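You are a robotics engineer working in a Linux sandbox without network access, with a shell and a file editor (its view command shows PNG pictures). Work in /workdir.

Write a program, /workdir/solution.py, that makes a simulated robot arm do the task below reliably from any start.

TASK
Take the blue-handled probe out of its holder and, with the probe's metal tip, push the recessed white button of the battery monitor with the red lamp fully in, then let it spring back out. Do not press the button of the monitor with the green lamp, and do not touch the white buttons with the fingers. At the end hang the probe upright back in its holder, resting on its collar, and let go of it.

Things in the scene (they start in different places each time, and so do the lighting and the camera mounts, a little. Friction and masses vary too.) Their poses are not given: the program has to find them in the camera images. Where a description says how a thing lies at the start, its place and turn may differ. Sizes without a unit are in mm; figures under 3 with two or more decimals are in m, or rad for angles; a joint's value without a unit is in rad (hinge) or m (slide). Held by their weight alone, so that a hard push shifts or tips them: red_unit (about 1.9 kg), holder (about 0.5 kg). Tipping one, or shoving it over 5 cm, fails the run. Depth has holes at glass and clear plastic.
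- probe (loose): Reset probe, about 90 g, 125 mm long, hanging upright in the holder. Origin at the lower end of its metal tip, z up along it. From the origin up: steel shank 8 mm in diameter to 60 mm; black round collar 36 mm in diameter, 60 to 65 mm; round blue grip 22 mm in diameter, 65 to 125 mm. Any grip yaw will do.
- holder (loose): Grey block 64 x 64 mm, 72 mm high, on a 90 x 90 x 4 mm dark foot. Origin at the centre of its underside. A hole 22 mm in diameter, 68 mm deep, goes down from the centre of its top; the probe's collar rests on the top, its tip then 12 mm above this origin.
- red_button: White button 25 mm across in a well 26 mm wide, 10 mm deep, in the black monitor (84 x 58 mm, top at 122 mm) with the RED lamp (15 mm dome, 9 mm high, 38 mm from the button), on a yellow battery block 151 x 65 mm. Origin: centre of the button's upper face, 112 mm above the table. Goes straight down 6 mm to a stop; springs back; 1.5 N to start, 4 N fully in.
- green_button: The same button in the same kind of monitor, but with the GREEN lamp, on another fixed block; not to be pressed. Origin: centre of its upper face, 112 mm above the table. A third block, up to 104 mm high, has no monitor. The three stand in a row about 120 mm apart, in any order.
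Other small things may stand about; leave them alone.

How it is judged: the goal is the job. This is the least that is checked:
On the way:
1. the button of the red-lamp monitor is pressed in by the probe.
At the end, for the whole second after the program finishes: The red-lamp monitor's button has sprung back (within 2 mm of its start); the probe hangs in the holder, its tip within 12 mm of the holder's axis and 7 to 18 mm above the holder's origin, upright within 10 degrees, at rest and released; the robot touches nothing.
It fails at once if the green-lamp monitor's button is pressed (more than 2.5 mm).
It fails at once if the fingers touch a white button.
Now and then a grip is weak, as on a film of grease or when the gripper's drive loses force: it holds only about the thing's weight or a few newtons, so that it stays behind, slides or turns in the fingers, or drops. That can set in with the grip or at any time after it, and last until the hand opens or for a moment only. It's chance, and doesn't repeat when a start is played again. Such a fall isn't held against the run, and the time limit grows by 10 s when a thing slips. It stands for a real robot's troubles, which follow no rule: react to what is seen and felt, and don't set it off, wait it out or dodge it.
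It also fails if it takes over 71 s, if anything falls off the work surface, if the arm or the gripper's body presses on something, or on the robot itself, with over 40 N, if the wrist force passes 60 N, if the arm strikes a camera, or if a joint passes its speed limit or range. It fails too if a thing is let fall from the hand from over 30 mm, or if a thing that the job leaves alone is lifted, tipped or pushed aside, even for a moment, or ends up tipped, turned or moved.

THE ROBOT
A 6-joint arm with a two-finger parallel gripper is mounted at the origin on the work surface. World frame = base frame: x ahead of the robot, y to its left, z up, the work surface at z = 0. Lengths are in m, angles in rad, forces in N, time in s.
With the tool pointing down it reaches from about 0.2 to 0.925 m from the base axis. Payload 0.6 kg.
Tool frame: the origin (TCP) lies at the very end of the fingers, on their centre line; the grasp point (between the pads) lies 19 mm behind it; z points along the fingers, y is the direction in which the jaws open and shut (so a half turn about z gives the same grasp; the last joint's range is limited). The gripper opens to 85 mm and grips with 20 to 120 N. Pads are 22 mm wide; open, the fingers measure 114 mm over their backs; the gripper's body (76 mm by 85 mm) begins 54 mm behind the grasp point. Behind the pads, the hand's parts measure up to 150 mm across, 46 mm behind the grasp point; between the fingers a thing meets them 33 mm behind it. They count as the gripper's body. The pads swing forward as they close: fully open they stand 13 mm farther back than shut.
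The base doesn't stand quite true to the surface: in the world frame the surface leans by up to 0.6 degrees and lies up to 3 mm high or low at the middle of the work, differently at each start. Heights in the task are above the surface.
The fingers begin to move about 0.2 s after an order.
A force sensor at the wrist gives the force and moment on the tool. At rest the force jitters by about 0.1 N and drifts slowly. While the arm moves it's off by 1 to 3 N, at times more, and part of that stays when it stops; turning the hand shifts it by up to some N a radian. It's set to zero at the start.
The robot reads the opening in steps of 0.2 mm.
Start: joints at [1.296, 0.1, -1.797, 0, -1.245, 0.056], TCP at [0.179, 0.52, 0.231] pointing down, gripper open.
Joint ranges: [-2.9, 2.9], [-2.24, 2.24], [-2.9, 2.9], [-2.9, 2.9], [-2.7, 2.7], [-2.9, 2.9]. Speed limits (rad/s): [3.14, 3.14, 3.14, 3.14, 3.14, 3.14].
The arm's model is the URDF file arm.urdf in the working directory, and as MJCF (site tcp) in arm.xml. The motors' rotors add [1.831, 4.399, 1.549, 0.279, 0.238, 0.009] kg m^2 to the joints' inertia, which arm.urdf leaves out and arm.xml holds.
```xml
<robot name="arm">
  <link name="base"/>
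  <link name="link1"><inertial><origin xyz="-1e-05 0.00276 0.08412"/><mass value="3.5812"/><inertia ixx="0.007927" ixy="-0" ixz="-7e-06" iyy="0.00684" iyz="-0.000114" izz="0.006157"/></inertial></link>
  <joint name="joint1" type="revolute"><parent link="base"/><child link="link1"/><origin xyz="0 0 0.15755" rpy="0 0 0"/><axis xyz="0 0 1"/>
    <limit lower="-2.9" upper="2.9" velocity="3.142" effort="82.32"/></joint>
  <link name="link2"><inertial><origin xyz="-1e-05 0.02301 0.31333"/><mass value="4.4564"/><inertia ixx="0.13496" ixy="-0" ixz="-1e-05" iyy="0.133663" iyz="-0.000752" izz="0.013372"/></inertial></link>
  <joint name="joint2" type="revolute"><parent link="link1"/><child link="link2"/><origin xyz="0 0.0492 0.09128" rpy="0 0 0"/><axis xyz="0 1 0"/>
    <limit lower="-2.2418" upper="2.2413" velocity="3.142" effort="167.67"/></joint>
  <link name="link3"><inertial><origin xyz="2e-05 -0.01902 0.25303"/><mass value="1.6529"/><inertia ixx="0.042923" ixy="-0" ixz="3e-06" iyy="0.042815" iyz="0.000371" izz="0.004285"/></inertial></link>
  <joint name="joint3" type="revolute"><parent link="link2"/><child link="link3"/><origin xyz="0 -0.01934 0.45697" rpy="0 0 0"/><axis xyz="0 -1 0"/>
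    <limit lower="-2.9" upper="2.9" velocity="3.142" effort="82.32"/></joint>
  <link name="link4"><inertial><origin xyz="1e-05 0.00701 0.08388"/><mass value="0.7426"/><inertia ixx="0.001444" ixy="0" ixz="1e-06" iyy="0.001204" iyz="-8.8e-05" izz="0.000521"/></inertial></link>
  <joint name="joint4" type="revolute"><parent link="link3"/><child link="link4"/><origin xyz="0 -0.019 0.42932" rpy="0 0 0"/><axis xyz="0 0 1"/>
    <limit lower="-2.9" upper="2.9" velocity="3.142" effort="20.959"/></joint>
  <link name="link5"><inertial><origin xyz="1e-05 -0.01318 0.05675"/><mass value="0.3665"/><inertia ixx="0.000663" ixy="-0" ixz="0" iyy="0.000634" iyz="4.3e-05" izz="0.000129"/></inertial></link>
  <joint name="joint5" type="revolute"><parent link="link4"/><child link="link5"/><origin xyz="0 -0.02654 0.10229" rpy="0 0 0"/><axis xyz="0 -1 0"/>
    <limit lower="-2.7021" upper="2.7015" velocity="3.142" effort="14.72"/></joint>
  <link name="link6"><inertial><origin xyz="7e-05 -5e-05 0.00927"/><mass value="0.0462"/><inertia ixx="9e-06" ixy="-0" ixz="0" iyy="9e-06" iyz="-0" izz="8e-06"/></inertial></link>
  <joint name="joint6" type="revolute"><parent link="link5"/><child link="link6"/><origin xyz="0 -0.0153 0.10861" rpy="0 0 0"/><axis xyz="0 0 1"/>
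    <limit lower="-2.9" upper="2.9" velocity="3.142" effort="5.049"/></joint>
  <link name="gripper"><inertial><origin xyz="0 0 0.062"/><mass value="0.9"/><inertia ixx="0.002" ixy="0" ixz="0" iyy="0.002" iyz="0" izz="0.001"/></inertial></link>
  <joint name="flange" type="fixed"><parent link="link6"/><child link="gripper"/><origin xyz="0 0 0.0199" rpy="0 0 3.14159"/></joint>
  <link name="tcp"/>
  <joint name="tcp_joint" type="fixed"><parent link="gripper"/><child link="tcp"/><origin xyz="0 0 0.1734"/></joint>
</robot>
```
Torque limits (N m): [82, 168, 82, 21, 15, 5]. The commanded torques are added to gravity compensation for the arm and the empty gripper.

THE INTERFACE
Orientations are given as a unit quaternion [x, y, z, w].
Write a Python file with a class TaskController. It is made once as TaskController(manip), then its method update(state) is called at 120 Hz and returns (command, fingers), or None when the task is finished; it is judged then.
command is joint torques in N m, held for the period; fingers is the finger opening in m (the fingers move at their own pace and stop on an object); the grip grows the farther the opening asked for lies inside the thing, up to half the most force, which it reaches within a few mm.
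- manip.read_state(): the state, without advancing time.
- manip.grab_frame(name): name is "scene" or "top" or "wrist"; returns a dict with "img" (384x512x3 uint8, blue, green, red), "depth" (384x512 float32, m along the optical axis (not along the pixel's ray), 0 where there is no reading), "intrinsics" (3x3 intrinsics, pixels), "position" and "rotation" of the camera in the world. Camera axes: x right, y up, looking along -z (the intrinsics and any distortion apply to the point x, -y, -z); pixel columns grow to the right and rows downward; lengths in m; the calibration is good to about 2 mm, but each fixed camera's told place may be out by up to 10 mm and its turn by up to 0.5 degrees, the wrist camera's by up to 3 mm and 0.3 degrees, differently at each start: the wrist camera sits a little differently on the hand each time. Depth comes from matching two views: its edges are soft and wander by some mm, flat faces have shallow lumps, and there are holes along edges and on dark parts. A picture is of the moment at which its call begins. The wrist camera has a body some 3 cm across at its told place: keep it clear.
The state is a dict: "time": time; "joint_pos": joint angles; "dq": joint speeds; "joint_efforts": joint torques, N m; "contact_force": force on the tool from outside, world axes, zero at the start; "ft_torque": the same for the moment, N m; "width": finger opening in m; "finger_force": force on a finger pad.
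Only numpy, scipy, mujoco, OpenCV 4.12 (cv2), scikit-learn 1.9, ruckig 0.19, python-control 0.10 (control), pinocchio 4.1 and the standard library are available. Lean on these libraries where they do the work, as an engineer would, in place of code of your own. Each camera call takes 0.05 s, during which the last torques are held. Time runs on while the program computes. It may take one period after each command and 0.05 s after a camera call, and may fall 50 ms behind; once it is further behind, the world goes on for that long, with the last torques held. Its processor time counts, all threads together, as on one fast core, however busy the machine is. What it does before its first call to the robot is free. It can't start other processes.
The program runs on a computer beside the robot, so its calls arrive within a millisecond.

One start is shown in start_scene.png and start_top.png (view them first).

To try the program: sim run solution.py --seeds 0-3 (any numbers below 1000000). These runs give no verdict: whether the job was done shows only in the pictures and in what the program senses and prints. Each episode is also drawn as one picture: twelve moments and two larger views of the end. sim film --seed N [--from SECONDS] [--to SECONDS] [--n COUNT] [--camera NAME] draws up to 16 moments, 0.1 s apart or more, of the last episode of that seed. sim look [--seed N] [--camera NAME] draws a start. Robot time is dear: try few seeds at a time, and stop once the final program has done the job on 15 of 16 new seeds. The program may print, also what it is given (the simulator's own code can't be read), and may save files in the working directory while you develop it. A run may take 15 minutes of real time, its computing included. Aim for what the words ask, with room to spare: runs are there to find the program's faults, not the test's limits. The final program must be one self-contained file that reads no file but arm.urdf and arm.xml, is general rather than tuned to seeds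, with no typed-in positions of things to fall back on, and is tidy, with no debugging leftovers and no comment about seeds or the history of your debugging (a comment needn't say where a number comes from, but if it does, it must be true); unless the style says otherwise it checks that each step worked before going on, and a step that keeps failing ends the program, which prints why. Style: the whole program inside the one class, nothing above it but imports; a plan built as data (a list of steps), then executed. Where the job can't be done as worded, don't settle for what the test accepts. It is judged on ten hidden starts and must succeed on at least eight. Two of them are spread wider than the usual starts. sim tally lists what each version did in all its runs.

View /workdir/start_scene.png

View /workdir/start_top.png

```bash
cd /workdir; ls -la; cat arm.xml; sim --help; nproc; python -V
```

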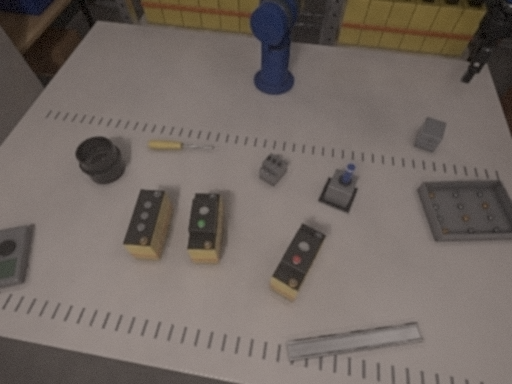

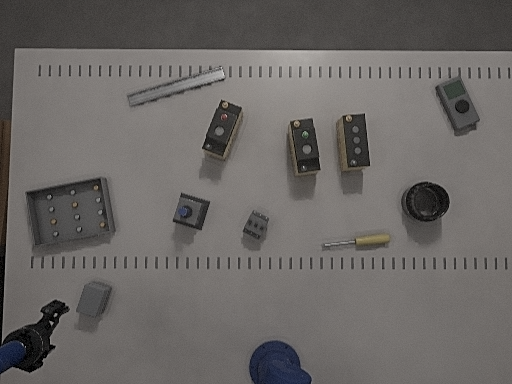

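```text
total 524
drwxr-xr-x  3 agent agent   4096 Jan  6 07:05 .
drwxr-xr-x 23 root  root    4096 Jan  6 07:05 ..
-rw-r--r--  1 agent agent   3026 Jan  1  1970 arm.urdf
-rw-r--r--  1 agent agent   2065 Jan  1  1970 arm.xml
drwxr-xr-x  2 agent agent   4096 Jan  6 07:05 pics
-rw-r--r--  1 agent agent 250899 Jan  1  1970 start_scene.png
-rw-r--r--  1 agent agent 262135 Jan  1  1970 start_top.png
<mujoco model="arm">
  <compiler angle="radian" eulerseq="XYZ"/>
  <worldbody>
    <body name="link1" pos="0 0 0.15755" euler="0 0 0">
      <joint name="joint1" axis="0 0 1" range="-2.9 2.9" armature="1.83"/>
      <inertial pos="-1e-05 0.00276 0.08412" mass="3.5812" fullinertia="0.007927 0.00684 0.006157 -0 -7e-06 -0.000114"/>
      <body name="link2" pos="0 0.0492 0.09128" euler="0 0 0">
        <joint name="joint2" axis="0 1 0" range="-2.2418 2.2413" armature="4.4"/>
        <inertial pos="-1e-05 0.02301 0.31333" mass="4.4564" fullinertia="0.13496 0.133663 0.013372 -0 -1e-05 -0.000752"/>
        <body name="link3" pos="0 -0.01934 0.45697" euler="0 0 0">
          <joint name="joint3" axis="0 -1 0" range="-2.9 2.9" armature="1.55"/>
          <inertial pos="2e-05 -0.01902 0.25303" mass="1.6529" fullinertia="0.042923 0.042815 0.004285 -0 3e-06 0.000371"/>
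          <body name="link4" pos="0 -0.019 0.42932" euler="0 0 0">
            <joint name="joint4" axis="0 0 1" range="-2.9 2.9" armature="0.279"/>
            <inertial pos="1e-05 0.00701 0.08388" mass="0.7426" fullinertia="0.001444 0.001204 0.000521 0 1e-06 -8.8e-05"/>
            <body name="link5" pos="0 -0.02654 0.10229" euler="0 0 0">
              <joint name="joint5" axis="0 -1 0" range="-2.7021 2.7015" armature="0.238"/>
              <inertial pos="1e-05 -0.01318 0.05675" mass="0.3665" fullinertia="0.000663 0.000634 0.000129 -0 0 4.3e-05"/>
              <body name="link6" pos="0 -0.0153 0.10861" euler="0 0 0">
                <joint name="joint6" axis="0 0 1" range="-2.9 2.9" armature="0.00859"/>
                <inertial pos="7e-05 -5e-05 0.00927" mass="0.0462" fullinertia="9e-06 9e-06 8e-06 -0 0 -0"/>
                <body name="gripper" pos="0 0 0.0199" euler="0 0 3.14159">
                  <inertial pos="0 0 0.062" mass="0.9" diaginertia="0.002 0.002 0.001"/>
                  <site name="tcp" pos="0 0 0.1734"/>
                </body>
              </body>
            </body>
          </body>
        </body>
      </body>
    </body>
  </worldbody>
</mujoco>usage: sim [-h] {run,look,film,tally} ...

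positional arguments:
  {run,look,film,tally}

options:
  -h, --help            show this help message and exit
4
Python 3.13.15
```

```bash
cd /workdir; sim run --help; sim look --help; sim film --help; sim tally --help; ls pics; for s in 1 2 3 4 5 6; do sim look --seed $s --camera top; done; sim look --seed 1 --camera wrist
```

```text
usage: sim run [-h] [--seeds SEEDS] [--film] program

positional arguments:
  program

options:
  -h, --help     show this help message and exit
  --seeds SEEDS
  --film
usage: sim look [-h] [--seed SEED] [--camera CAMERA]

options:
  -h, --help       show this help message and exit
  --seed SEED
  --camera CAMERA
usage: sim film [-h] [--seed SEED] [--from START] [--to STOP] [--n N]
                [--camera CAMERA]

options:
  -h, --help       show this help message and exit
  --seed SEED
  --from START
  --to STOP
  --n N
  --camera CAMERA
usage: sim tally [-h] [program]

positional arguments:
  program

options:
  -h, --help  show this help message and exit
picture: /workdir/pics/look_1.png
picture: /workdir/pics/look_2.png
picture: /workdir/pics/look_3.png
picture: /workdir/pics/look_4.png
picture: /workdir/pics/look_5.png
picture: /workdir/pics/look_6.png
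picture: /workdir/pics/look_7.png
```

```bash
cd /workdir; python -c "
import cv2,numpy as np
ims=[cv2.imread(f'pics/look_{i}.png') for i in range(1,8)]
print([i.shape for i in ims])
ims=[cv2.resize(i,(640,480)) for i in ims]
ims+= [np.zeros_like(ims[0])]*2
cv2.imwrite('m.png',np.vstack([np.hstack(ims[i*3:i*3+3]) for i in range(3)]))"
```

View /workdir/m.png

```text
[(384, 512, 3), (384, 512, 3), (384, 512, 3), (384, 512, 3), (384, 512, 3), (384, 512, 3), (384, 512, 3)]
```

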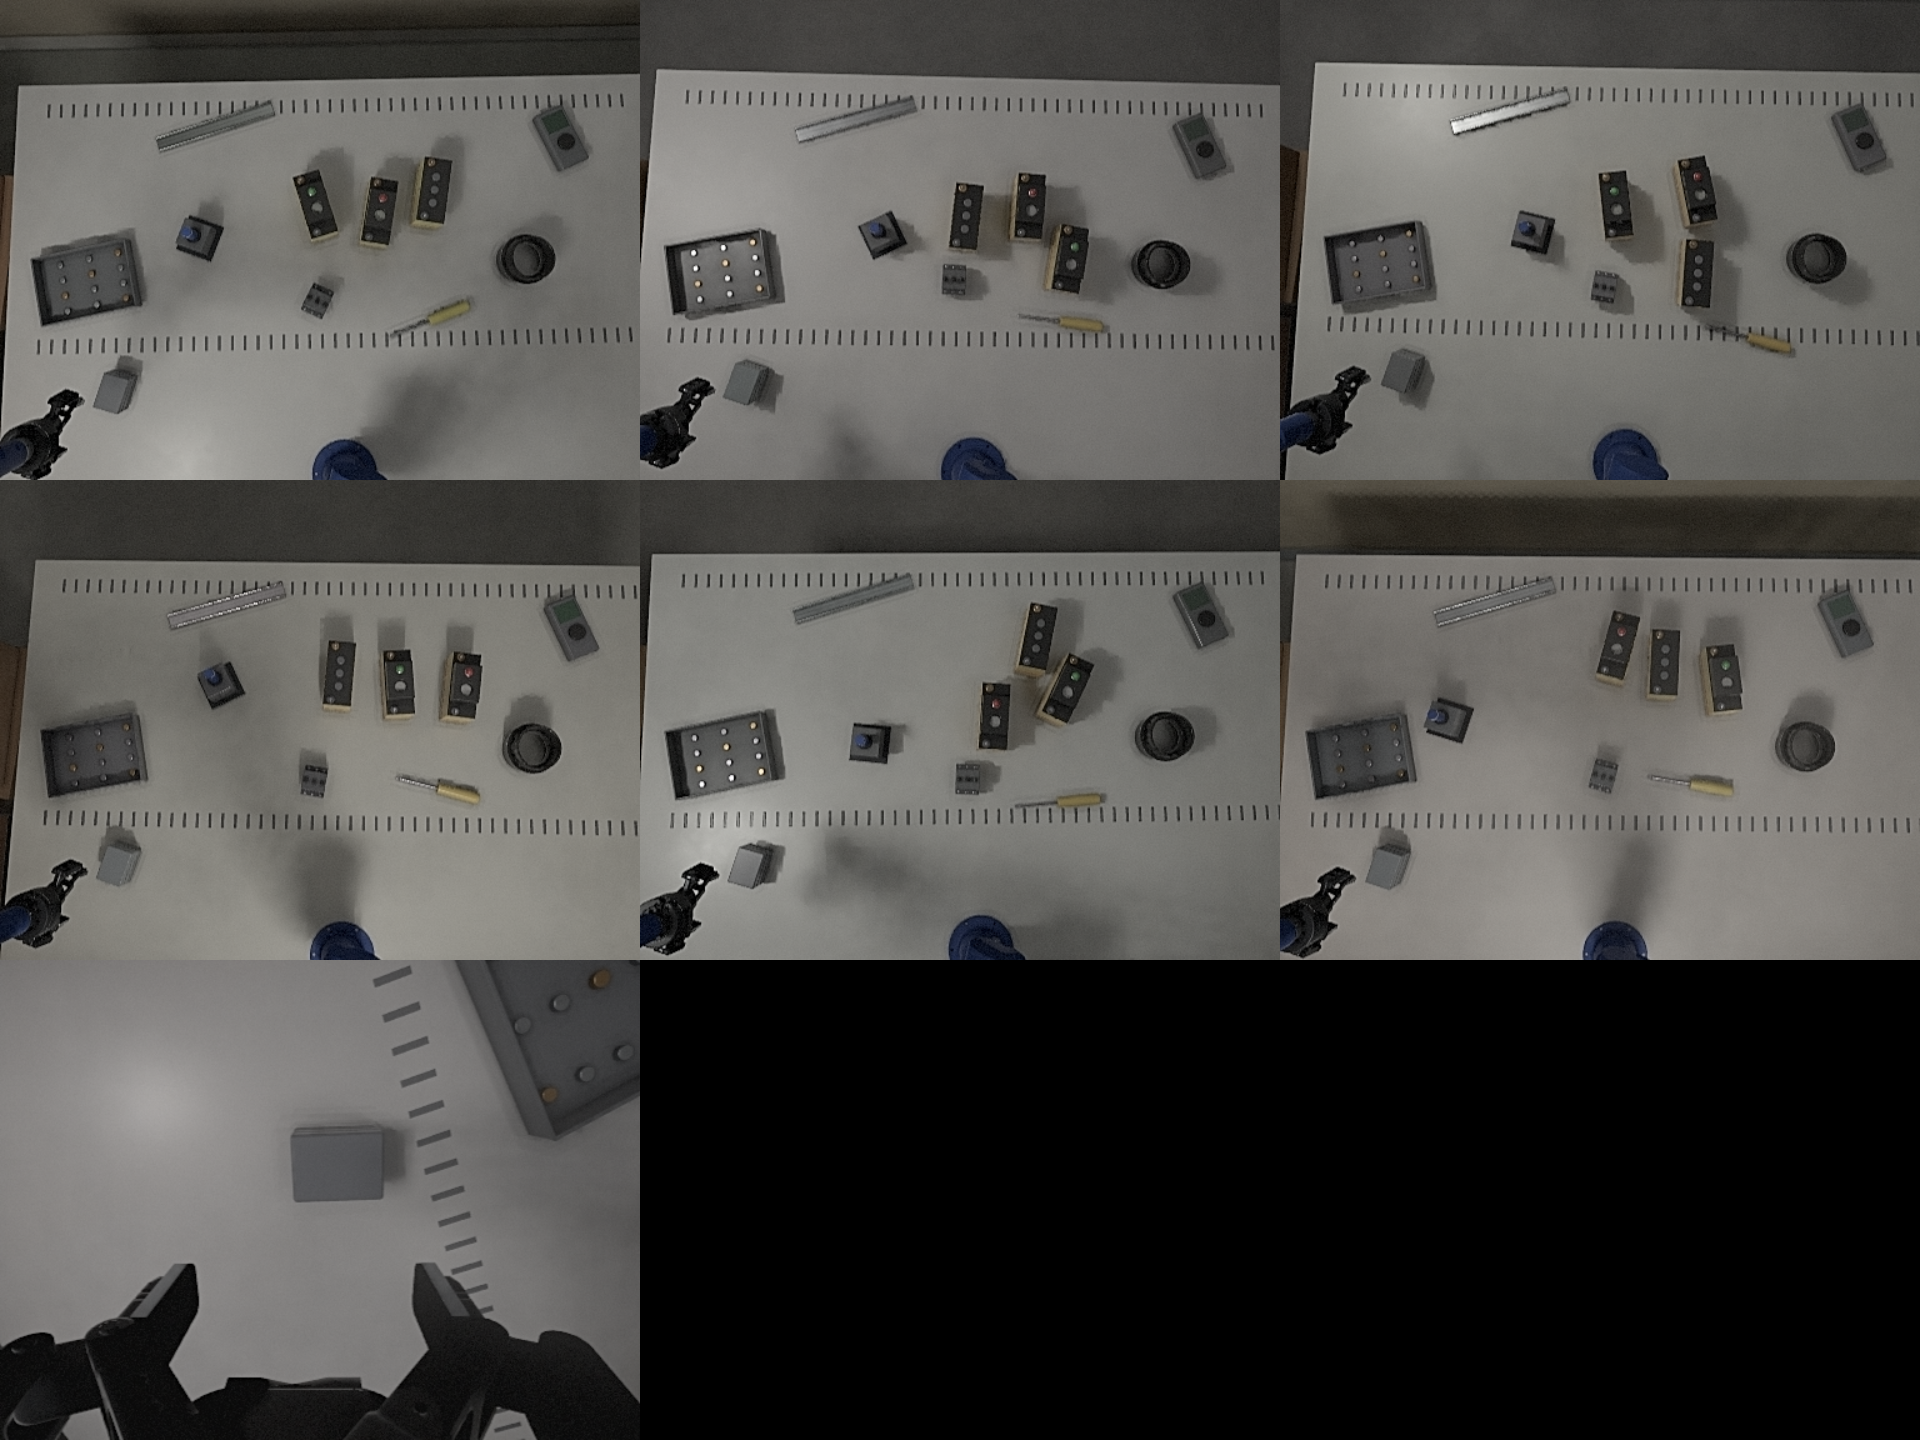

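```bash
cd /workdir; mkdir -p data; cat > cap.py <<'E'
import numpy as np, pickle, os, time
class TaskController:
    def __init__(s, manip):
        s.m=manip
    def update(s, st):
        d={n:s.m.grab_frame(n) for n in ("top","scene","wrist")}
        d['st']=st
        k=len(os.listdir('data'))
        pickle.dump(d,open(f'data/start_{time.time():.3f}.pkl','wb'))
        print(st)
        for n in ("top","scene","wrist"): print(n,{k:v for k,v in d[n].items() if k not in('img','depth')})
        return None
E
sim run cap.py --seeds 0-5 | head -120; ls data
```

```text
seed 0: ran (1.45 s)
  peaks (forces smoothed over 0.04 s; joint_speed as a share of its limit): {'wrist_N': 0.07, 'joint_speed': 0.0}
  printed:
    {'time': 0.0, 'joint_pos': array([ 1.29639957e+00,  1.00320182e-01, -1.79841572e+00,  6.00681655e-05,
           -1.24473755e+00,  5.63966116e-02]), 'dq': array([ 1.26684008e-03, -7.32542391e-04, -2.55877002e-03, -1.06075933e-03,
           -2.10917744e-03, -8.40804367e-05]), 'joint_efforts': array([-7.21215062e-03, -1.70647228e+01,  1.39440316e+01, -4.58045081e-01,
            1.90660967e-03,  3.83812635e-03]), 'contact_force': array([0., 0., 0.]), 'ft_torque': array([-5.05591664e-05, -7.11383624e-04,  4.30323352e-04]), 'finger_force': 0.0, 'width': 0.08531000000000001}
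    top {'intrinsics': array([[413.42182863,   0.        , 259.49733717],
           [  0.        , 413.42182863, 187.89454344],
           [  0.        ,   0.        ,   1.        ]]), 'position': array([0.42253506, 0.02505456, 1.23034789]), 'rotation': array([-0.03882026,  0.03647746,  0.70976143, -0.70242515])}
    scene {'intrinsics': array([[317.72161073,   0.        , 258.56899865],
           [  0.        , 317.72161073, 189.28579381],
           [  0.        ,   0.        ,   1.        ]]), 'position': array([0.92745946, 0.07564511, 0.78461476]), 'rotation': array([0.17836661, 0.18836868, 0.71955138, 0.64416489])}
    wrist {'intrinsics': array([[292.29482156,   0.        , 256.9191538 ],
           [  0.        , 292.29482156, 189.33741254],
           [  0.        ,   0.        ,   1.        ]]), 'position': array([0.20666955, 0.58787374, 0.37472565]), 'rotation': array([-0.14493013,  0.02386401, -0.16311735,  0.97561186])}
seed 1: ran (1.45 s)
  peaks (forces smoothed over 0.04 s; joint_speed as a share of its limit): {'wrist_N': 0.07, 'joint_speed': 0.0}
  printed:
    {'time': 0.0, 'joint_pos': array([ 1.29640757e+00,  1.00316467e-01, -1.79842301e+00,  6.26287668e-05,
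           -1.24474346e+00,  5.64006604e-02]), 'dq': array([-0.00047499,  0.00049592, -0.00218695, -0.00011701,  0.00274301,
            0.00211934]), 'joint_efforts': array([-1.34981031e-01, -1.68873618e+01,  1.40020696e+01, -4.69438419e-01,
            2.79775144e-02,  8.93428245e-03]), 'contact_force': array([0., 0., 0.]), 'ft_torque': array([0.00824534, 0.00549658, 0.00310694]), 'finger_force': 0.0, 'width': 0.08531000000000001}
    top {'intrinsics': array([[413.42182863,   0.        , 259.49733717],
           [  0.        , 413.42182863, 187.89454344],
           [  0.        ,   0.        ,   1.        ]]), 'position': array([0.41019093, 0.04466836, 1.24654295]), 'rotation': array([-0.03960069,  0.03684986,  0.71318124, -0.6988894 ])}
    scene {'intrinsics': array([[317.72161073,   0.        , 258.56899865],
           [  0.        , 317.72161073, 189.28579381],
           [  0.        ,   0.        ,   1.        ]]), 'position': array([0.93794829, 0.06016953, 0.7361325 ]), 'rotation': array([0.19244105, 0.19312073, 0.69124939, 0.6692123 ])}
    wrist {'intrinsics': array([[292.29482156,   0.        , 256.9191538 ],
           [  0.        , 292.29482156, 189.33741254],
           [  0.        ,   0.        ,   1.        ]]), 'position': array([0.20666943, 0.58786952, 0.37472543]), 'rotation': array([-0.14493303,  0.02386588, -0.1631144 ,  0.97561187])}
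seed 2: ran (1.45 s)
  peaks (forces smoothed over 0.04 s; joint_speed as a share of its limit): {'wrist_N': 0.07, 'joint_speed': 0.0}
  printed:
    {'time': 0.0, 'joint_pos': array([ 1.29640174e+00,  1.00323068e-01, -1.79841608e+00,  5.89378079e-05,
           -1.24473730e+00,  5.64020329e-02]), 'dq': array([-0.00078996, -0.00107754,  0.0015672 ,  0.00089606,  0.00151692,
           -0.00193561]), 'joint_efforts': array([ 2.38706061e-02, -1.71292184e+01,  1.39317094e+01, -4.55159230e-01,
           -8.89033407e-04, -6.90697980e-03]), 'contact_force': array([0., 0., 0.]), 'ft_torque': array([-0.00012658,  0.00119787,  0.0009033 ]), 'finger_force': 0.0, 'width': 0.08531000000000001}
    top {'intrinsics': array([[413.42182863,   0.        , 259.49733717],
           [  0.        , 413.42182863, 187.89454344],
           [  0.        ,   0.        ,   1.        ]]), 'position': array([0.41259785, 0.05032038, 1.25467114]), 'rotation': array([ 0.03447342, -0.04695182, -0.70061965,  0.71115344])}
    scene {'intrinsics': array([[317.72161073,   0.        , 258.56899865],
           [  0.        , 317.72161073, 189.28579381],
           [  0.        ,   0.        ,   1.        ]]), 'position': array([0.94399964, 0.08409199, 0.76404624]), 'rotation': array([0.1739993 , 0.19801714, 0.72433803, 0.6370619 ])}
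    wrist {'intrinsics': array([[292.29482156,   0.        , 256.9191538 ],
           [  0.        , 292.29482156, 189.33741254],
           [  0.        ,   0.        ,   1.        ]]), 'position': array([0.20668297, 0.58787203, 0.37472555]), 'rotation': array([-0.14492935,  0.02386357, -0.16311805,  0.97561187])}
seed 3: ran (1.45 s)
  peaks (forces smoothed over 0.04 s; joint_speed as a share of its limit): {'wrist_N': 0.08, 'joint_speed': 0.0}
  printed:
    {'time': 0.0, 'joint_pos': array([ 1.29639277e+00,  1.00321380e-01, -1.79841797e+00,  5.14452835e-05,
           -1.24473473e+00,  5.64000069e-02]), 'dq': array([-0.00120473,  0.00131077,  0.00024045,  0.00139945, -0.00050522,
           -0.00134759]), 'joint_efforts': array([ 1.62496006e-01, -1.71028461e+01,  1.39396293e+01, -4.26959065e-01,
            6.79950713e-03, -1.38652093e-03]), 'contact_force': array([0., 0., 0.]), 'ft_torque': array([-0.0064911 ,  0.00101668,  0.00494833]), 'finger_force': 0.0, 'width': 0.08531000000000001}
    top {'intrinsics': array([[413.42182863,   0.        , 259.49733717],
           [  0.        , 413.42182863, 187.89454344],
           [  0.        ,   0.        ,   1.        ]]), 'position': array([0.41492669, 0.03886963, 1.25196655]), 'rotation': array([ 0.03575837, -0.02890725, -0.69812216,  0.71450064])}
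    scene {'intrinsics': array([[317.72161073,   0.        , 258.56899865],
           [  0.        , 317.72161073, 189.28579381],
           [  0.        ,   0.        ,   1.        ]]), 'position': array([0.93826993, 0.07264966, 0.76695541]), 'rotation': array([0.17209592, 0.19249801, 0.71494522, 0.64975445])}
    wrist {'intrinsics': array([[292.29482156,   0.        , 256.9191538 ],
           [  0.        , 292.29482156, 189.33741254],
           [  0.        ,   0.        ,   1.        ]]), 'position': array([0.20667912, 0.58786999, 0.37472647]), 'rotation': array([-0.14492992,  0.02386053, -0.16312108,  0.97561135])}
seed 4: ran (1.45 s)
  peaks (forces smoothed over 0.04 s; joint_speed as a share of its limit): {'wrist_N': 0.07, 'joint_speed': 0.0}
  printed:
    {'time': 0.0, 'joint_pos': array([ 1.29640544e+00,  1.00316214e-01, -1.79842243e+00,  6.41687422e-05,
           -1.24474304e+00,  5.63996117e-02]), 'dq': array([-0.00026883,  0.00064814, -0.00075232, -0.0011369 , -0.00117093,
            0.00051085]), 'joint_efforts': array([-9.50757517e-02, -1.68915276e+01,  1.39981228e+01, -4.62642973e-01,
            1.05901331e-02, -5.22345867e-03]), 'contact_force': array([0., 0., 0.]), 'ft_torque': array([ 0.00115147, -0.00215363,  0.01007795]), 'finger_force': 0.0, 'width': 0.08531000000000001}
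    top {'intrinsics': array([[413.42182863,   0.        , 259.49733717],
           [  0.        , 413.42182863, 187.89454344],
           [  0.        ,   0.        ,   1.        ]]), 'position': array([0.40908726, 0.03250591, 1.25100515]), 'rotation': array([ 0.04492513, -0.0351248 , -0.70295156,  0.70894788])}
    scene {'intrinsics': array([[317.72161073,   0.        , 258.56899865],
           [  0.        , 317.72161073, 189.28579381],
           [  0.        ,   0.        ,   1.        ]]), 'position': array([0.94753432, 0.10008142, 0.76869784]), 'rotation': array([0.18929372, 0.21000171, 0.7054549 , 0.64992349])}
    wrist {'intrinsics': array([[292.29482156,   0.        , 256.9191538 ],
           [  0.        , 292.29482156, 189.33741254],
           [  0.        ,   0.        ,   1.        ]]), 'position': array([0.20667124, 0.58786849, 0.37472559]), 'rotation': array([-0.14493295,  0.02386556, -0.16311539,  0.97561173])}
seed 5: ran (1.45 s)
  peaks (forces smoothed over 0.04 s; joint_speed as a share of its limit): {'wrist_N': 0.07, 'joint_speed': 0.0}
  printed:
    {'time': 0.0, 'joint_pos': array([ 1.29640212e+00,  1.00322162e-01, -1.79841654e+00,  5.79154921e-05,
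           -1.24473443e+00,  5.63978837e-02]), 'dq': array([ 0.00069149,  0.0027108 , -0.00126388, -0.00226132,  0.00076743,
           -0.00012164]), 'joint_efforts': array([-1.28335467e-02, -1.71793100e+01,  1.39129289e+01, -4.51131037e-01,
           -1.38702518e-02,  4.48499526e-03]), 'contact_force': array([0., 0., 0.]), 'ft_torque': array([-0.00969892, -0.00341122, -0.00082745]), 'finger_force': 0.0, 'width': 0.08531000000000001}
    top {'intrinsics': array([[413.42182863,   0.        , 259.49733717],
           [  0.        , 413.42182863, 187.89454344],
           [  0.        ,   0.        ,   1.        ]]), 'position': array([0.41212737, 0.04390474, 1.23532055]), 'rotation': array([-0.03292833,  0.03972007,  0.71263366, -0.69963656])}
    scene {'intrinsics': array([[317.72161073,   0.        , 258.56899865],
           [  0.        , 317.72161073, 189.28579381],
           [  0.        ,   0.        ,   1.        ]]), 'position': array([0.93570084, 0.06375708, 0.76529166]), 'rotation': array([0.17909627, 0.18703139, 0.7204435 , 0.64335445])}
    wrist {'intrinsics': array([[292.29482156,   0.        , 256.9191538 ],
           [  0.        , 292.29482156, 189.33741254],
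           [  0.        ,   0.        ,   1.        ]]), 'position': array([0.20667823, 0.58787397, 0.3747252 ]), 'rotation': array([-0.1449296 ,  0.02386406, -0.16311709,  0.97561198])}
6 run
start_1799219206.486.pkl
start_1799219206.672.pkl
start_1799219206.836.pkl
start_1799219207.988.pkl
start_1799219211.050.pkl
start_1799219211.659.pkl
```

```bash
cd /workdir; cat > util.py <<'E'
import numpy as np, cv2, pickle, glob
from scipy.spatial.transform import Rotation as R
def cloud(f):
    K=f['intrinsics'];d=f['depth'];v,u=np.mgrid[:384,:512]
    p=np.dstack([(u-K[0,2])/K[0,0]*d,-(v-K[1,2])/K[1,1]*d,-d])
    P=p@R.from_quat(f['rotation']).as_matrix().T+f['position']
    P[d==0]=np.nan
    return P
def hmap(P,lo=-0.01,hi=0.15):
    z=P[...,2];im=cv2.applyColorMap(np.clip(np.nan_to_num((z-lo)/(hi-lo))*255,0,255).astype(np.uint8),cv2.COLORMAP_TURBO);im[np.isnan(z)]=0;return im
E
python -c "
from util import *
import mujoco
fs=sorted(glob.glob('data/start*'))
d=pickle.load(open(fs[1],'rb'))
rows=[]
for n in ('top','scene','wrist'):
    rows.append(cv2.resize(np.hstack([d[n]['img'],hmap(cloud(d[n]))]),None,fx=1.6,fy=1.6))
cv2.imwrite('m.png',np.vstack(rows))
m=mujoco.MjModel.from_xml_path('arm.xml');D=mujoco.MjData(m);D.qpos[:]=d['st']['joint_pos'];mujoco.mj_forward(m,D)
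p=D.site_xpos[0];Rt=D.site_xmat[0].reshape(3,3);print(p,Rt)
print(Rt.T@(d['wrist']['position']-p));print(Rt.T@R.from_quat(d['wrist']['rotation']).as_matrix()); print(D.qfrc_bias)
for f in fs:
    d=pickle.load(open(f,'rb'))
    for n in ('top','scene','wrist'):
        P=cloud(d[n]).reshape(-1,3);P=P[(abs(P[:,2])<0.025)&(P[:,0]>0.1)&(P[:,0]<0.7)&(abs(P[:,1])<0.6)]
        for _ in range(4):
            A=np.c_[P[:,:2]-[.45,0],np.ones(len(P))];c=np.linalg.lstsq(A,P[:,2],rcond=None)[0];r=P[:,2]-A@c;P=P[abs(r)<2.5*r.std()]
        print(n,c.round(4),r.std().round(4))
"
```

View /workdir/m.png

```text
[0.17842247 0.51956837 0.23036095] [[ 3.24811429e-01  9.45778630e-01 -5.64185812e-04]
 [ 9.45776922e-01 -3.24811915e-01 -1.79819604e-03]
 [-1.88394966e-03  5.04807030e-05 -9.99998224e-01]]
[ 0.07350739  0.00454961 -0.14450311]
[[-4.08405236e-04  9.57397839e-01  2.88771902e-01]
 [ 9.99999694e-01  5.83550362e-04 -5.20427172e-04]
 [-6.66768797e-04  2.88771601e-01 -9.57397785e-01]]
[ 0.00000000e+00 -1.69371383e+01  1.39007439e+01 -4.54439616e-01
 -3.72248957e-03  4.10906824e-08]
top [ 0.0088 -0.0021 -0.0003] 0.0031
scene [ 0.0116  0.0001 -0.0064] 0.002
wrist [0.0117 0.0056 0.0007] 0.0013
top [ 0.0049  0.0085 -0.0001] 0.0032
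scene [ 0.0028  0.0154 -0.0082] 0.002
wrist [0.0087 0.0094 0.0014] 0.0012
top [-0.0108  0.0076 -0.0038] 0.0032
scene [-0.0069  0.0044 -0.0031] 0.0019
wrist [-0.005   0.002   0.0007] 0.0013
top [-0.0006  0.0081  0.0126] 0.003
scene [-0.0067  0.0121  0.0129] 0.0019
wrist [0.0006 0.0086 0.0035] 0.0013
top [-0.0087 -0.0017 -0.0019] 0.0032
scene [-0.0096 -0.0005  0.0082] 0.0019
wrist [-0.003   0.0004  0.0054] 0.0012
top [-0.0005  0.0102 -0.0042] 0.0031
scene [-0.0034  0.0059  0.0011] 0.0019
wrist [0.0054 0.011  0.0001] 0.0013
```

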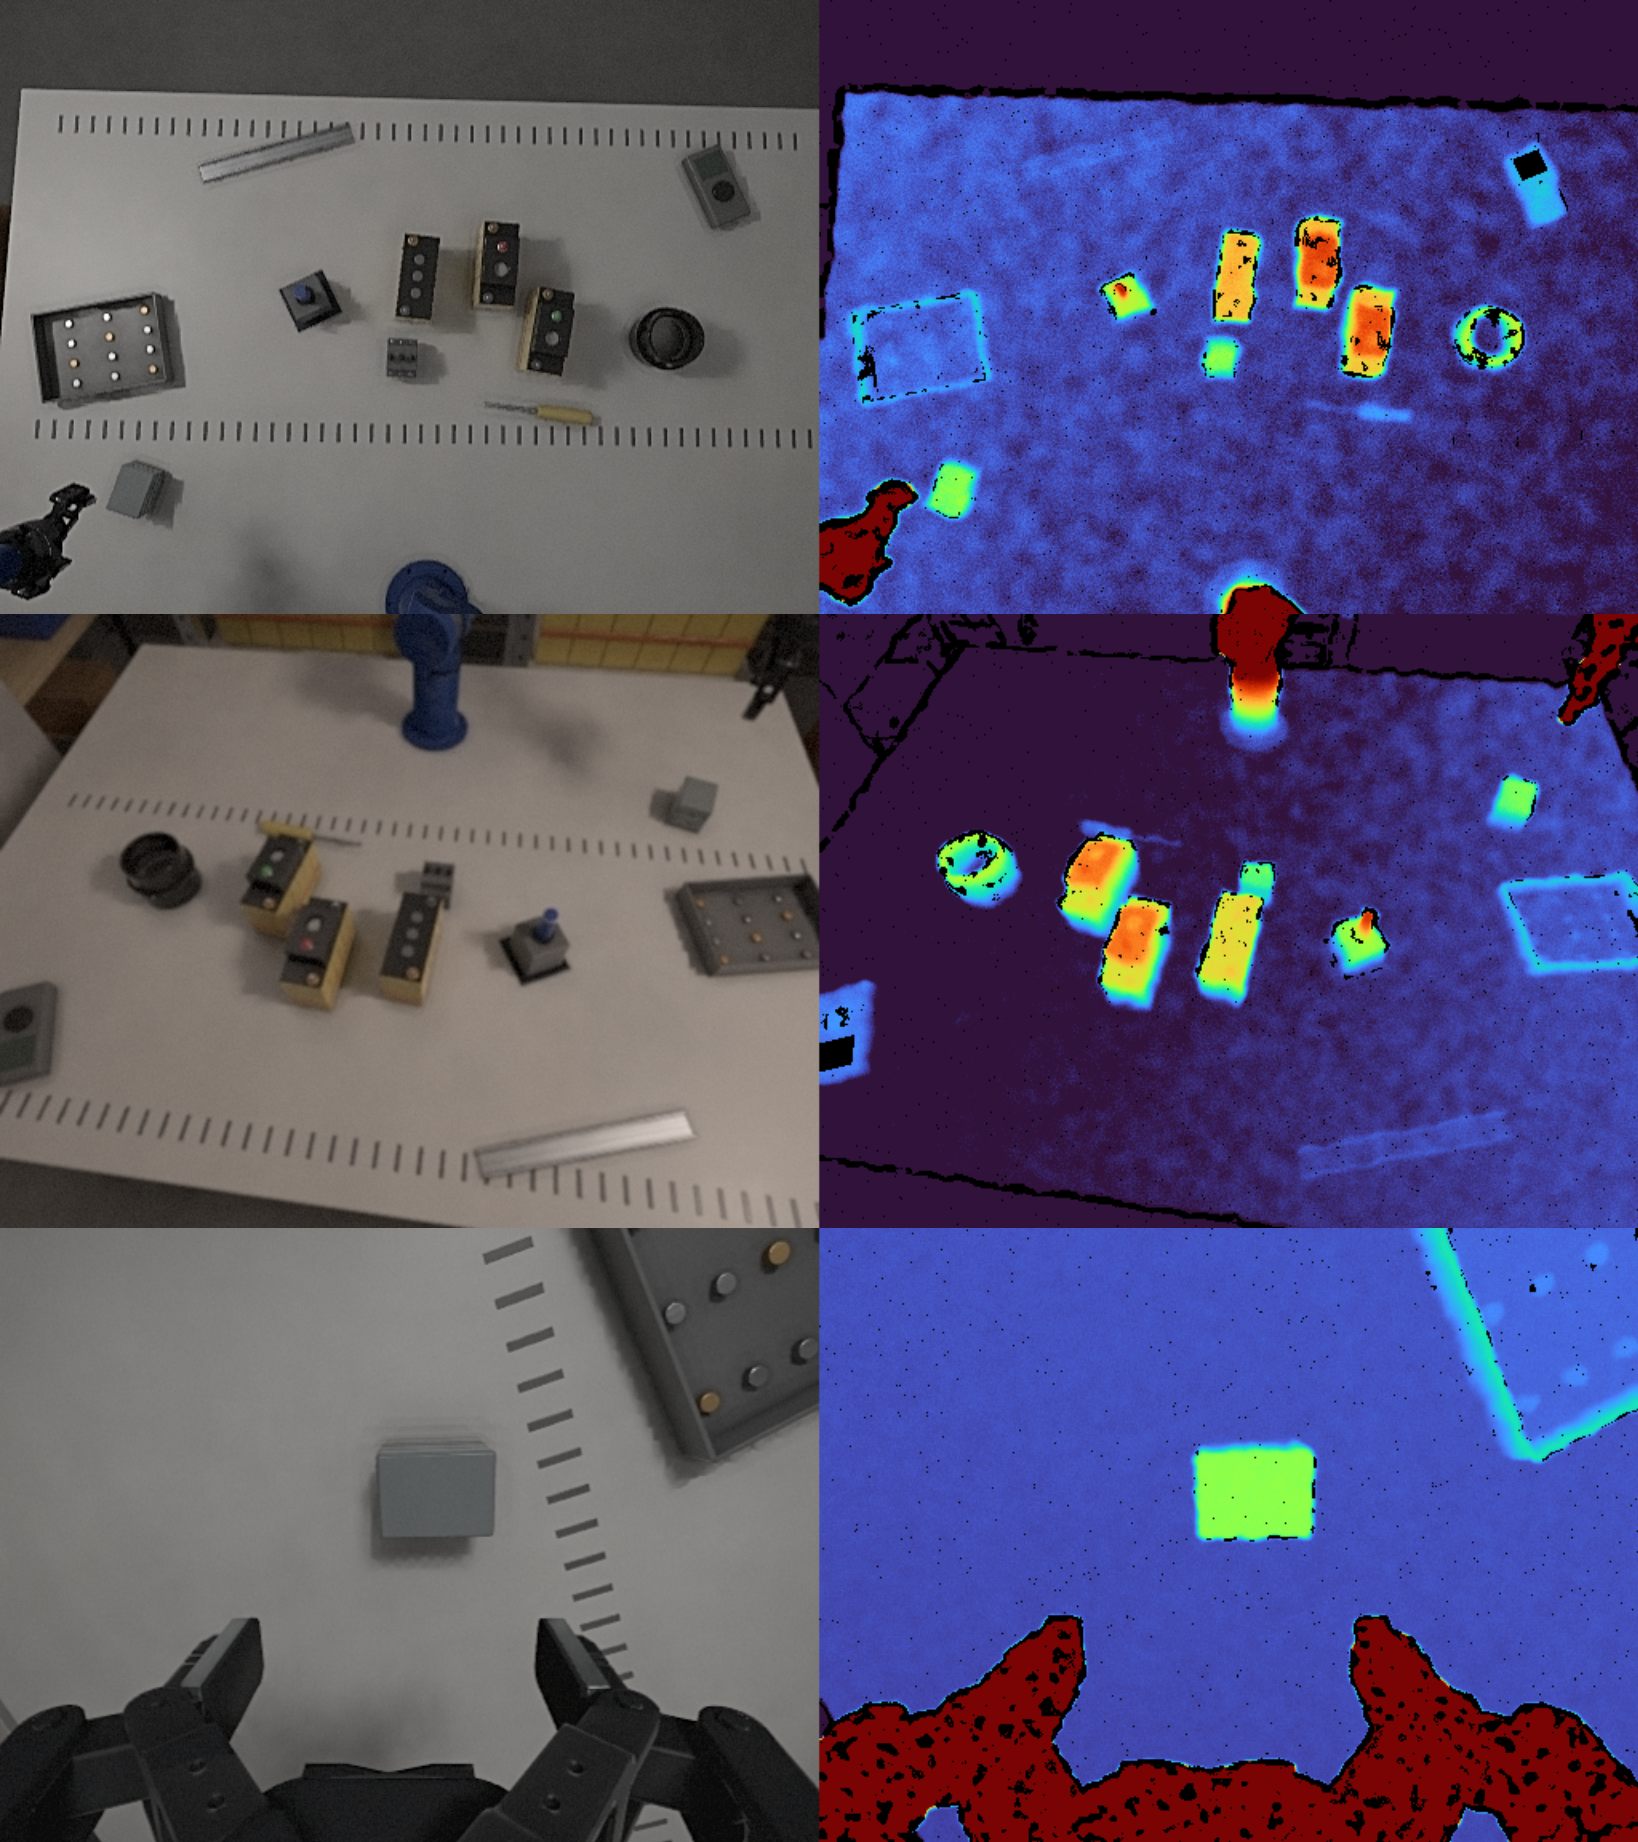

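```bash
cd /workdir; cat > t1.py <<'E'
from util import *
fs=sorted(glob.glob('data/start*'))
rows=[]
for f in fs:
    d=pickle.load(open(f,'rb'))
    row=[]
    for n in ('top','scene'):
        fr=d[n];im=cv2.GaussianBlur(fr['img'],(3,3),0).astype(np.float32)
        dd=fr['depth'];dd=np.where(dd>0,dd,cv2.morphologyEx(dd,cv2.MORPH_CLOSE,np.ones((7,7))));fr=dict(fr,depth=dd)
        P=cloud(fr);b,g,r=cv2.split(im);s=b+g+r+30
        ok=(P[...,2]>0.08)&(P[...,2]<0.17)&(np.hypot(P[...,0],P[...,1])>0.18)
        for nm,sc in (('red',(r-np.maximum(g,b)-np.abs(g-b))/s),('green',(g-np.maximum(r,b))/s),('blue',(b-np.maximum(g,r))/s)):
            sc=np.where(ok,sc,0)
            out=[]
            for k in range(3):
                v,u=np.unravel_index(sc.argmax(),sc.shape);out.append(f"{sc[v,u]:.3f}@{P[v,u].round(3)} {im[v,u].astype(int)}")
                if k==0: row.append(cv2.resize(cv2.getRectSubPix(fr['img'],(40,40),(float(u),float(v))),None,fx=6,fy=6,interpolation=0))
                sc[max(v-9,0):v+9,max(u-9,0):u+9]=0
            print(n,nm,*out[:2])
    rows.append(np.hstack(row));print()
cv2.imwrite('m.png',np.vstack(rows))
E
python t1.py
```

View /workdir/m.png

```text
top red 0.158@[ 0.65  -0.154  0.127] [37 38 66] 0.023@[ 0.581 -0.154  0.099] [4 4 5]
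top green 0.089@[0.615 0.03  0.126] [64 87 65] 0.013@[ 0.585 -0.185  0.098] [14 16 15]
top blue 0.128@[0.533 0.231 0.126] [88 59 50] 0.012@[0.529 0.212 0.085] [18 17 17]
scene red 0.200@[ 0.648 -0.148  0.118] [44 46 90] 0.040@[0.636 0.051 0.109] [5 6 9]
scene green 0.093@[0.615 0.035 0.122] [50 77 57] 0.000@[-0.548 -1.379 -0.136] [41 23 21]
scene blue 0.139@[0.539 0.228 0.084] [40 24 21] 0.126@[0.534 0.234 0.133] [78 52 46]

top red 0.156@[ 0.641 -0.122  0.126] [44 44 74] 0.018@[ 0.509 -0.234  0.116] [26 26 28]
top green 0.079@[ 0.52  -0.213  0.123] [71 93 72] 0.011@[ 0.566 -0.118  0.096] [21 22 21]
top blue 0.135@[0.558 0.232 0.117] [99 65 57] 0.000@[ 1.584  1.348 -0.745] [56 58 60]
scene red 0.166@[ 0.63  -0.115  0.118] [ 54  57 100] 0.050@[ 0.649 -0.095  0.1  ] [ 8  9 13]
scene green 0.074@[ 0.51  -0.208  0.117] [65 91 72] 0.000@[-0.565 -1.472 -0.162] [36 23 23]
scene blue 0.142@[0.538 0.234 0.125] [85 54 49] 0.133@[0.552 0.23  0.086] [48 30 27]

top red 0.138@[ 0.613 -0.085  0.118] [58 59 93] 0.011@[0.558 0.071 0.096] [20 20 21]
top green 0.079@[0.636 0.072 0.121] [59 78 60] 0.008@[ 0.53  -0.086  0.085] [31 33 32]
top blue 0.151@[0.546 0.349 0.128] [104  66  52] 0.060@[0.537 0.336 0.081] [22 17 15]
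scene red 0.183@[ 0.628 -0.095  0.123] [46 48 89] 0.071@[ 0.644 -0.094  0.101] [3 3 6]
scene green 0.094@[0.645 0.061 0.125] [60 89 66] 0.000@[-0.784 -1.377 -0.196] [38 51 60]
scene blue 0.148@[0.562 0.328 0.085] [41 24 20] 0.080@[0.558 0.334 0.132] [116  90  87]

top red 0.165@[0.726 0.144 0.134] [38 39 69] 0.025@[ 0.587 -0.077  0.118] [16 16 18]
top green 0.083@[ 0.651 -0.084  0.138] [70 94 72] 0.006@[0.39  0.048 0.082] [46 47 46]
top blue 0.139@[0.448 0.235 0.145] [101  66  55] 0.032@[0.446 0.219 0.099] [12 10 10]
scene red 0.146@[0.718 0.144 0.144] [ 59  62 102] 0.028@[-0.221 -0.105  0.136] [48 46 55]
scene green 0.069@[ 0.644 -0.086  0.139] [71 97 78] 0.000@[-0.58  -1.407 -0.158] [35 23 23]
scene blue 0.101@[0.438 0.233 0.15 ] [95 69 64] 0.073@[0.448 0.228 0.115] [58 45 44]

top red 0.159@[ 0.64  -0.267  0.122] [54 55 93] 0.015@[ 0.572 -0.109  0.098] [35 35 37]
top green 0.082@[ 0.647 -0.115  0.124] [63 85 65] 0.000@[ 1.616  1.426 -0.765] [53 57 58]
top blue 0.123@[0.627 0.306 0.127] [84 57 48] 0.026@[0.609 0.307 0.081] [31 28 27]
scene red 0.159@[ 0.644 -0.27   0.134] [54 57 98] 0.030@[0.638 0.317 0.08 ] [33 33 37]
scene green 0.065@[ 0.649 -0.117  0.135] [61 86 70] 0.000@[-0.637 -1.37  -0.067] [29 16 10]
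scene blue 0.115@[0.63  0.304 0.147] [81 56 51] 0.088@[0.633 0.305 0.095] [44 32 31]

top red 0.158@[ 0.553 -0.04   0.121] [44 45 77] 0.016@[ 0.625 -0.24   0.1  ] [11 11 12]
top green 0.085@[ 0.611 -0.215  0.119] [72 96 73] 0.013@[ 0.545 -0.195  0.097] [16 17 16]
top blue 0.132@[0.479 0.259 0.128] [102  68  58] 0.000@[ 1.583  1.302 -0.735] [52 55 56]
scene red 0.188@[ 0.558 -0.041  0.128] [47 49 92] 0.077@[ 0.576 -0.027  0.115] [ 6  6 10]
scene green 0.091@[ 0.619 -0.214  0.129] [63 91 68] 0.000@[-0.549 -1.398 -0.171] [31 15 14]
scene blue 0.137@[0.483 0.249 0.087] [41 25 21] 0.118@[0.478 0.253 0.138] [93 64 58]
```

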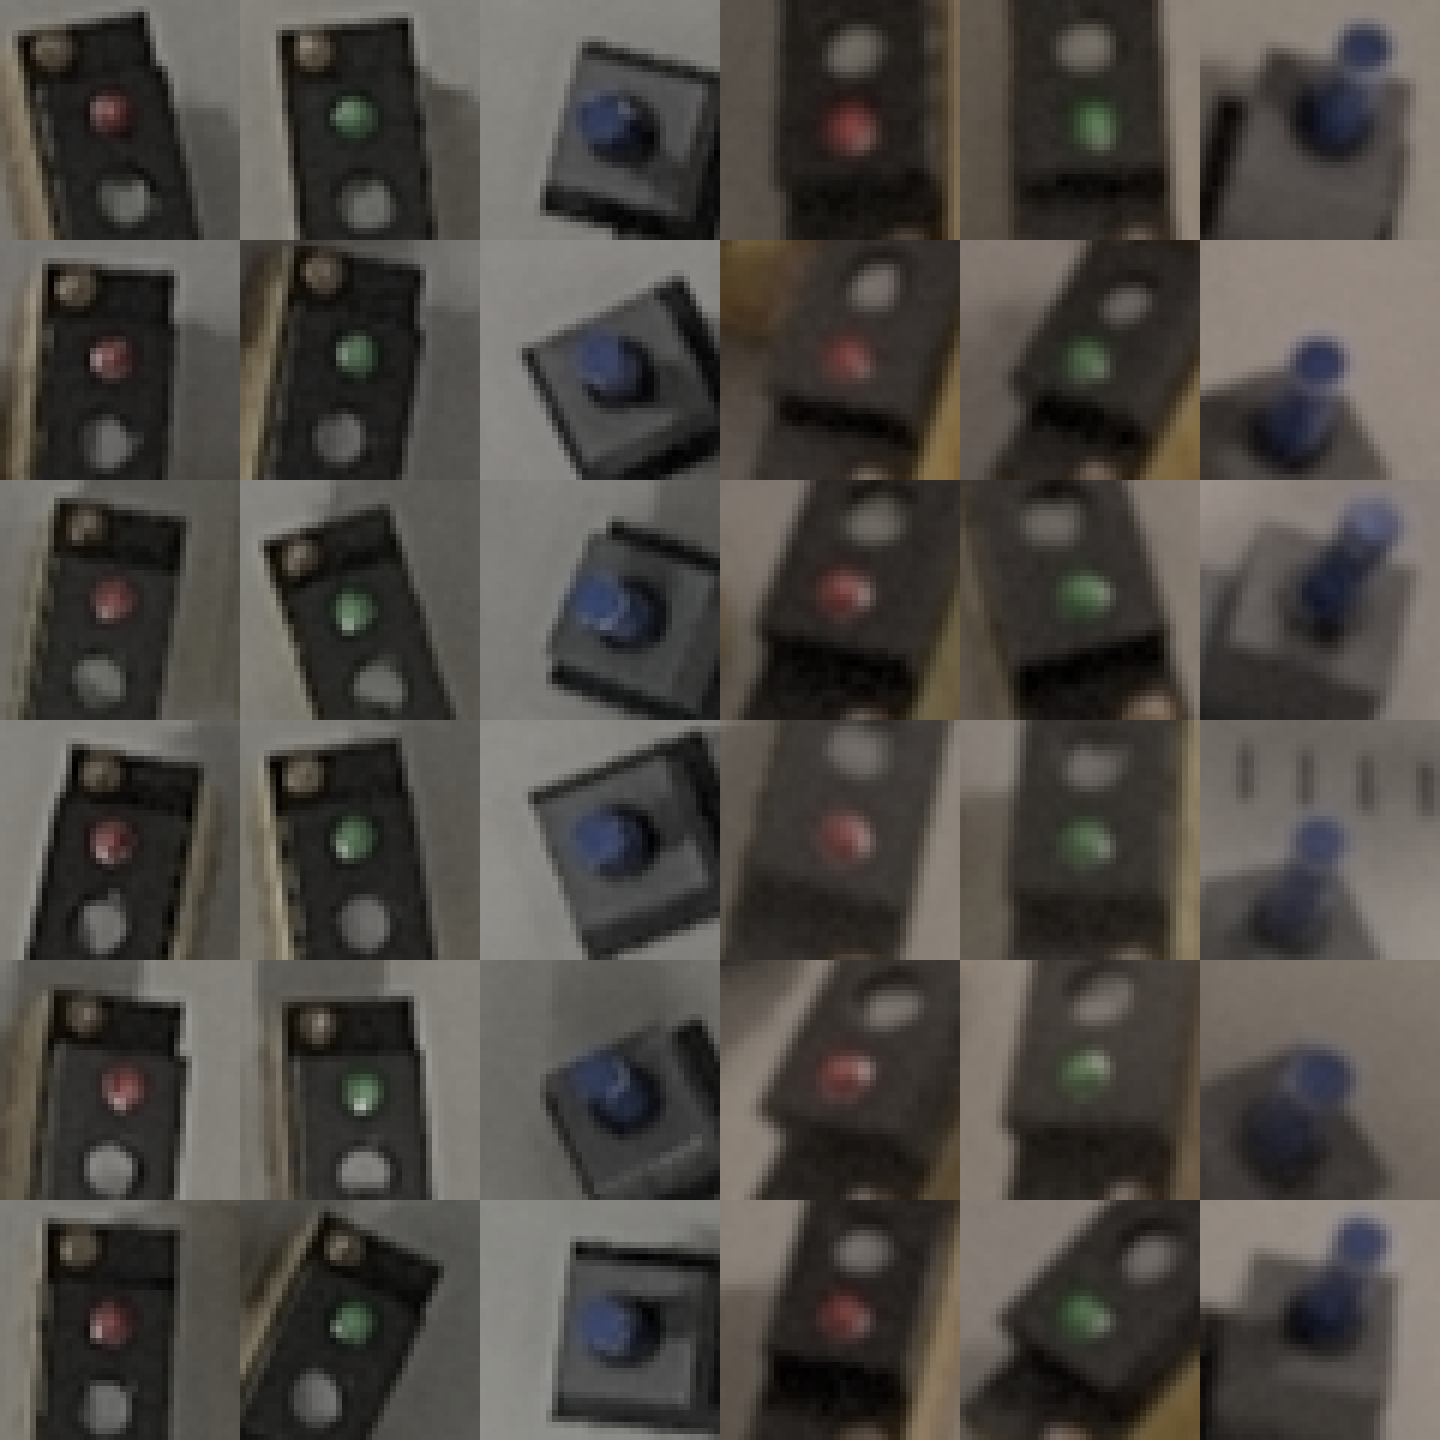

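```bash
cd /workdir; cat > proto.py <<'E'
import numpy as np, pickle, time, cv2, pinocchio as pin, ruckig
from scipy.spatial.transform import Rotation as R
class TaskController:
    def __init__(s, manip):
        s.m=manip
        s.model=pin.buildModelFromUrdf('arm.urdf'); s.model.armature[:]=[1.831,4.399,1.549,.279,.238,.009]
        s.model.gravity.setZero()
        s.data=s.model.createData(); s.f=s.model.getFrameId('tcp')
        s.g=None; s.log=[]; s.frames={}; s.fingers=0.085; s.integ=np.zeros(6); s.tag=''
    def fk(s,q):
        pin.framesForwardKinematics(s.model,s.data,q); M=s.data.oMf[s.f]; return M.translation.copy(),M.rotation.copy()
    def jac(s,q): return pin.computeFrameJacobian(s.model,s.data,q,s.f,pin.LOCAL_WORLD_ALIGNED)
    def update(s,st):
        s.st=st
        if s.g is None:
            s.qd=st['joint_pos'].copy(); s.dqd=np.zeros(6); s.ddqd=np.zeros(6); s.p,s.R=s.fk(s.qd); s.g=s.run()
        try: next(s.g)
        except StopIteration:
            pickle.dump((s.log,s.frames),open(f'data/proto_{time.time():.3f}.pkl','wb')); return None
        q=st['joint_pos'];e=s.qd-q;de=s.dqd-st['dq']
        w=np.array([25,25,25,30,30,35.])
        s.integ+=e*w**2*5/120
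        tau=pin.rnea(s.model,s.data,q,s.dqd,s.ddqd+w*w*e+1.8*w*de+s.integ).copy()
        s.log.append(dict(st,qd=s.qd.copy(),dqd=s.dqd.copy(),tau=tau,pd=s.p.copy(),p=s.fk(q)[0],tag=s.tag))
        return tau,s.fingers
    def wait(s,T):
        t=s.st['time']+T
        while s.st['time']<t: yield
    def move(s,p,Rn=None,v=0.5,a=1.5,stop=None):
        R0=s.R.copy(); Rn=R0 if Rn is None else Rn
        i=ruckig.InputParameter(6); i.current_position=[*s.p,0,0,0]; i.target_position=[*p,*pin.log3(Rn@R0.T)]
        i.max_velocity=[v]*3+[1.2]*3;i.max_acceleration=[a]*3+[4]*3;i.max_jerk=[10]*3+[30]*3;i.synchronization=ruckig.Synchronization.Phase
        tr=ruckig.Trajectory(6); ruckig.Ruckig(6).calculate(i,tr); t0=s.st['time']
        while True:
            t=s.st['time']-t0
            x,dx,ddx=map(np.array,tr.at_time(min(t,tr.duration)))
            s.p=x[:3];s.R=pin.exp3(x[3:])@R0
            for _ in range(2):
                pp,RR=s.fk(s.qd);J=s.jac(s.qd)
                s.qd=s.qd+np.linalg.solve(J,np.r_[s.p-pp,pin.log3(s.R@RR.T)])
            s.dqd=np.linalg.solve(J,dx)
            s.ddqd=np.linalg.solve(J,ddx-(s.jac(s.qd+s.dqd*1e-3)-s.jac(s.qd))@s.dqd*1e3)
            if t>=tr.duration or (stop and stop()): break
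            yield
        s.dqd=np.zeros(6);s.ddqd=np.zeros(6)
    def snap(s,tag,names=('wrist',)):
        yield from s.wait(0.25)
        for n in names:
            s.frames[tag+'_'+n]=dict(s.m.grab_frame(n),st=s.st)
        yield
    def find(s):
        fr=s.frames['start_top'];im=cv2.GaussianBlur(fr['img'],(3,3),0).astype(np.float32)
        d=fr['depth'];d=np.where(d>0,d,cv2.morphologyEx(d,cv2.MORPH_CLOSE,np.ones((7,7))))
        K=fr['intrinsics'];v,u=np.mgrid[:384,:512]
        P=np.dstack([(u-K[0,2])/K[0,0]*d,-(v-K[1,2])/K[1,1]*d,-d])@R.from_quat(fr['rotation']).as_matrix().T+fr['position']
        b,g,r=cv2.split(im);t=b+g+r+30
        ok=(P[...,2]>0.08)&(P[...,2]<0.17)&(np.hypot(P[...,0],P[...,1])>0.18)
        return [P.reshape(-1,3)[np.where(ok,sc,0).argmax()] for sc in ((r-np.maximum(g,b)-np.abs(g-b))/t,(b-np.maximum(g,r))/t)]
    def run(s):
        yield from s.snap('start',('top','scene'))
        red,blue=s.find()
        D=np.diag([1.,-1,-1]);Y=lambda a:R.from_euler('z',a).as_matrix()@D
        s.tag='go'
        yield from s.move([red[0]-0.085,red[1],0.20],D)
        yield from s.snap('red')
        yield from s.move([red[0]-0.02,red[1],0.20],D)
        yield from s.snap('red2')
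        yield from s.move([blue[0]-0.06,blue[1],0.19],D)
        yield from s.snap('blue')
        fr=s.frames['blue_wrist'];im=fr['img'].astype(float);b,g,r=cv2.split(im);d=fr['depth']
        K=fr['intrinsics'];v,u=np.mgrid[:384,:512]
        P=np.dstack([(u-K[0,2])/K[0,0]*d,-(v-K[1,2])/K[1,1]*d,-d])@R.from_quat(fr['rotation']).as_matrix().T+fr['position']
        m=((b-np.maximum(g,r))/(b+g+r+30)>0.06)&(d>0)
        z=np.percentile(P[m][:,2],80);c=P[m&(P[...,2]>z-0.005)].mean(0);print(blue,c,z)
        yield from s.move([c[0],c[1],0.17],D)
        yield from s.snap('blue2')
        yield from s.move([c[0],c[1]-0.0,0.17],Y(1.0))
        yield from s.snap('blue3')
        yield from s.move([c[0],c[1]-0.0,0.17],D)
        s.tag='down'
        yield from s.move([c[0],c[1],z-0.045],D,v=0.15)
        yield from s.snap('pre')
        s.tag='close';s.fingers=0.0
        yield from s.wait(1.2)
        yield from s.snap('closed')
        s.tag='lift'
        yield from s.move([c[0],c[1],0.23],D,v=0.15)
        yield from s.snap('lifted',('wrist','scene','top'))
        yield from s.move([c[0],c[1],z-0.035],D,v=0.15)
        s.tag='seat';f0=s.st['contact_force'][2]
        yield from s.move([c[0],c[1],z-0.05],D,v=0.015,stop=lambda:s.st['contact_force'][2]-f0>5)
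        yield from s.wait(0.3)
        s.tag='open';s.fingers=0.085
        yield from s.wait(1.0)
        yield from s.move([c[0],c[1],0.2],D,v=0.15)
E
sim run proto.py --seeds 1; ls data
```

```text
seed 1: ran (18.26 s, 0.06 s of it while the program computed)
  peaks (forces smoothed over 0.04 s; joint_speed as a share of its limit): {'wrist_N': 2.86, 'joint_speed': 0.44}
  printed:
    [0.5453109  0.34780724 0.13217137] [0.55065693 0.33811908 0.13733461] 0.13799578870753404
seed 1 drawn, picture: /workdir/pics/film_7_1.png
1 run
proto_1799219378.905.pkl
start_1799219206.486.pkl
start_1799219206.672.pkl
start_1799219206.836.pkl
start_1799219207.988.pkl
start_1799219211.050.pkl
start_1799219211.659.pkl
```

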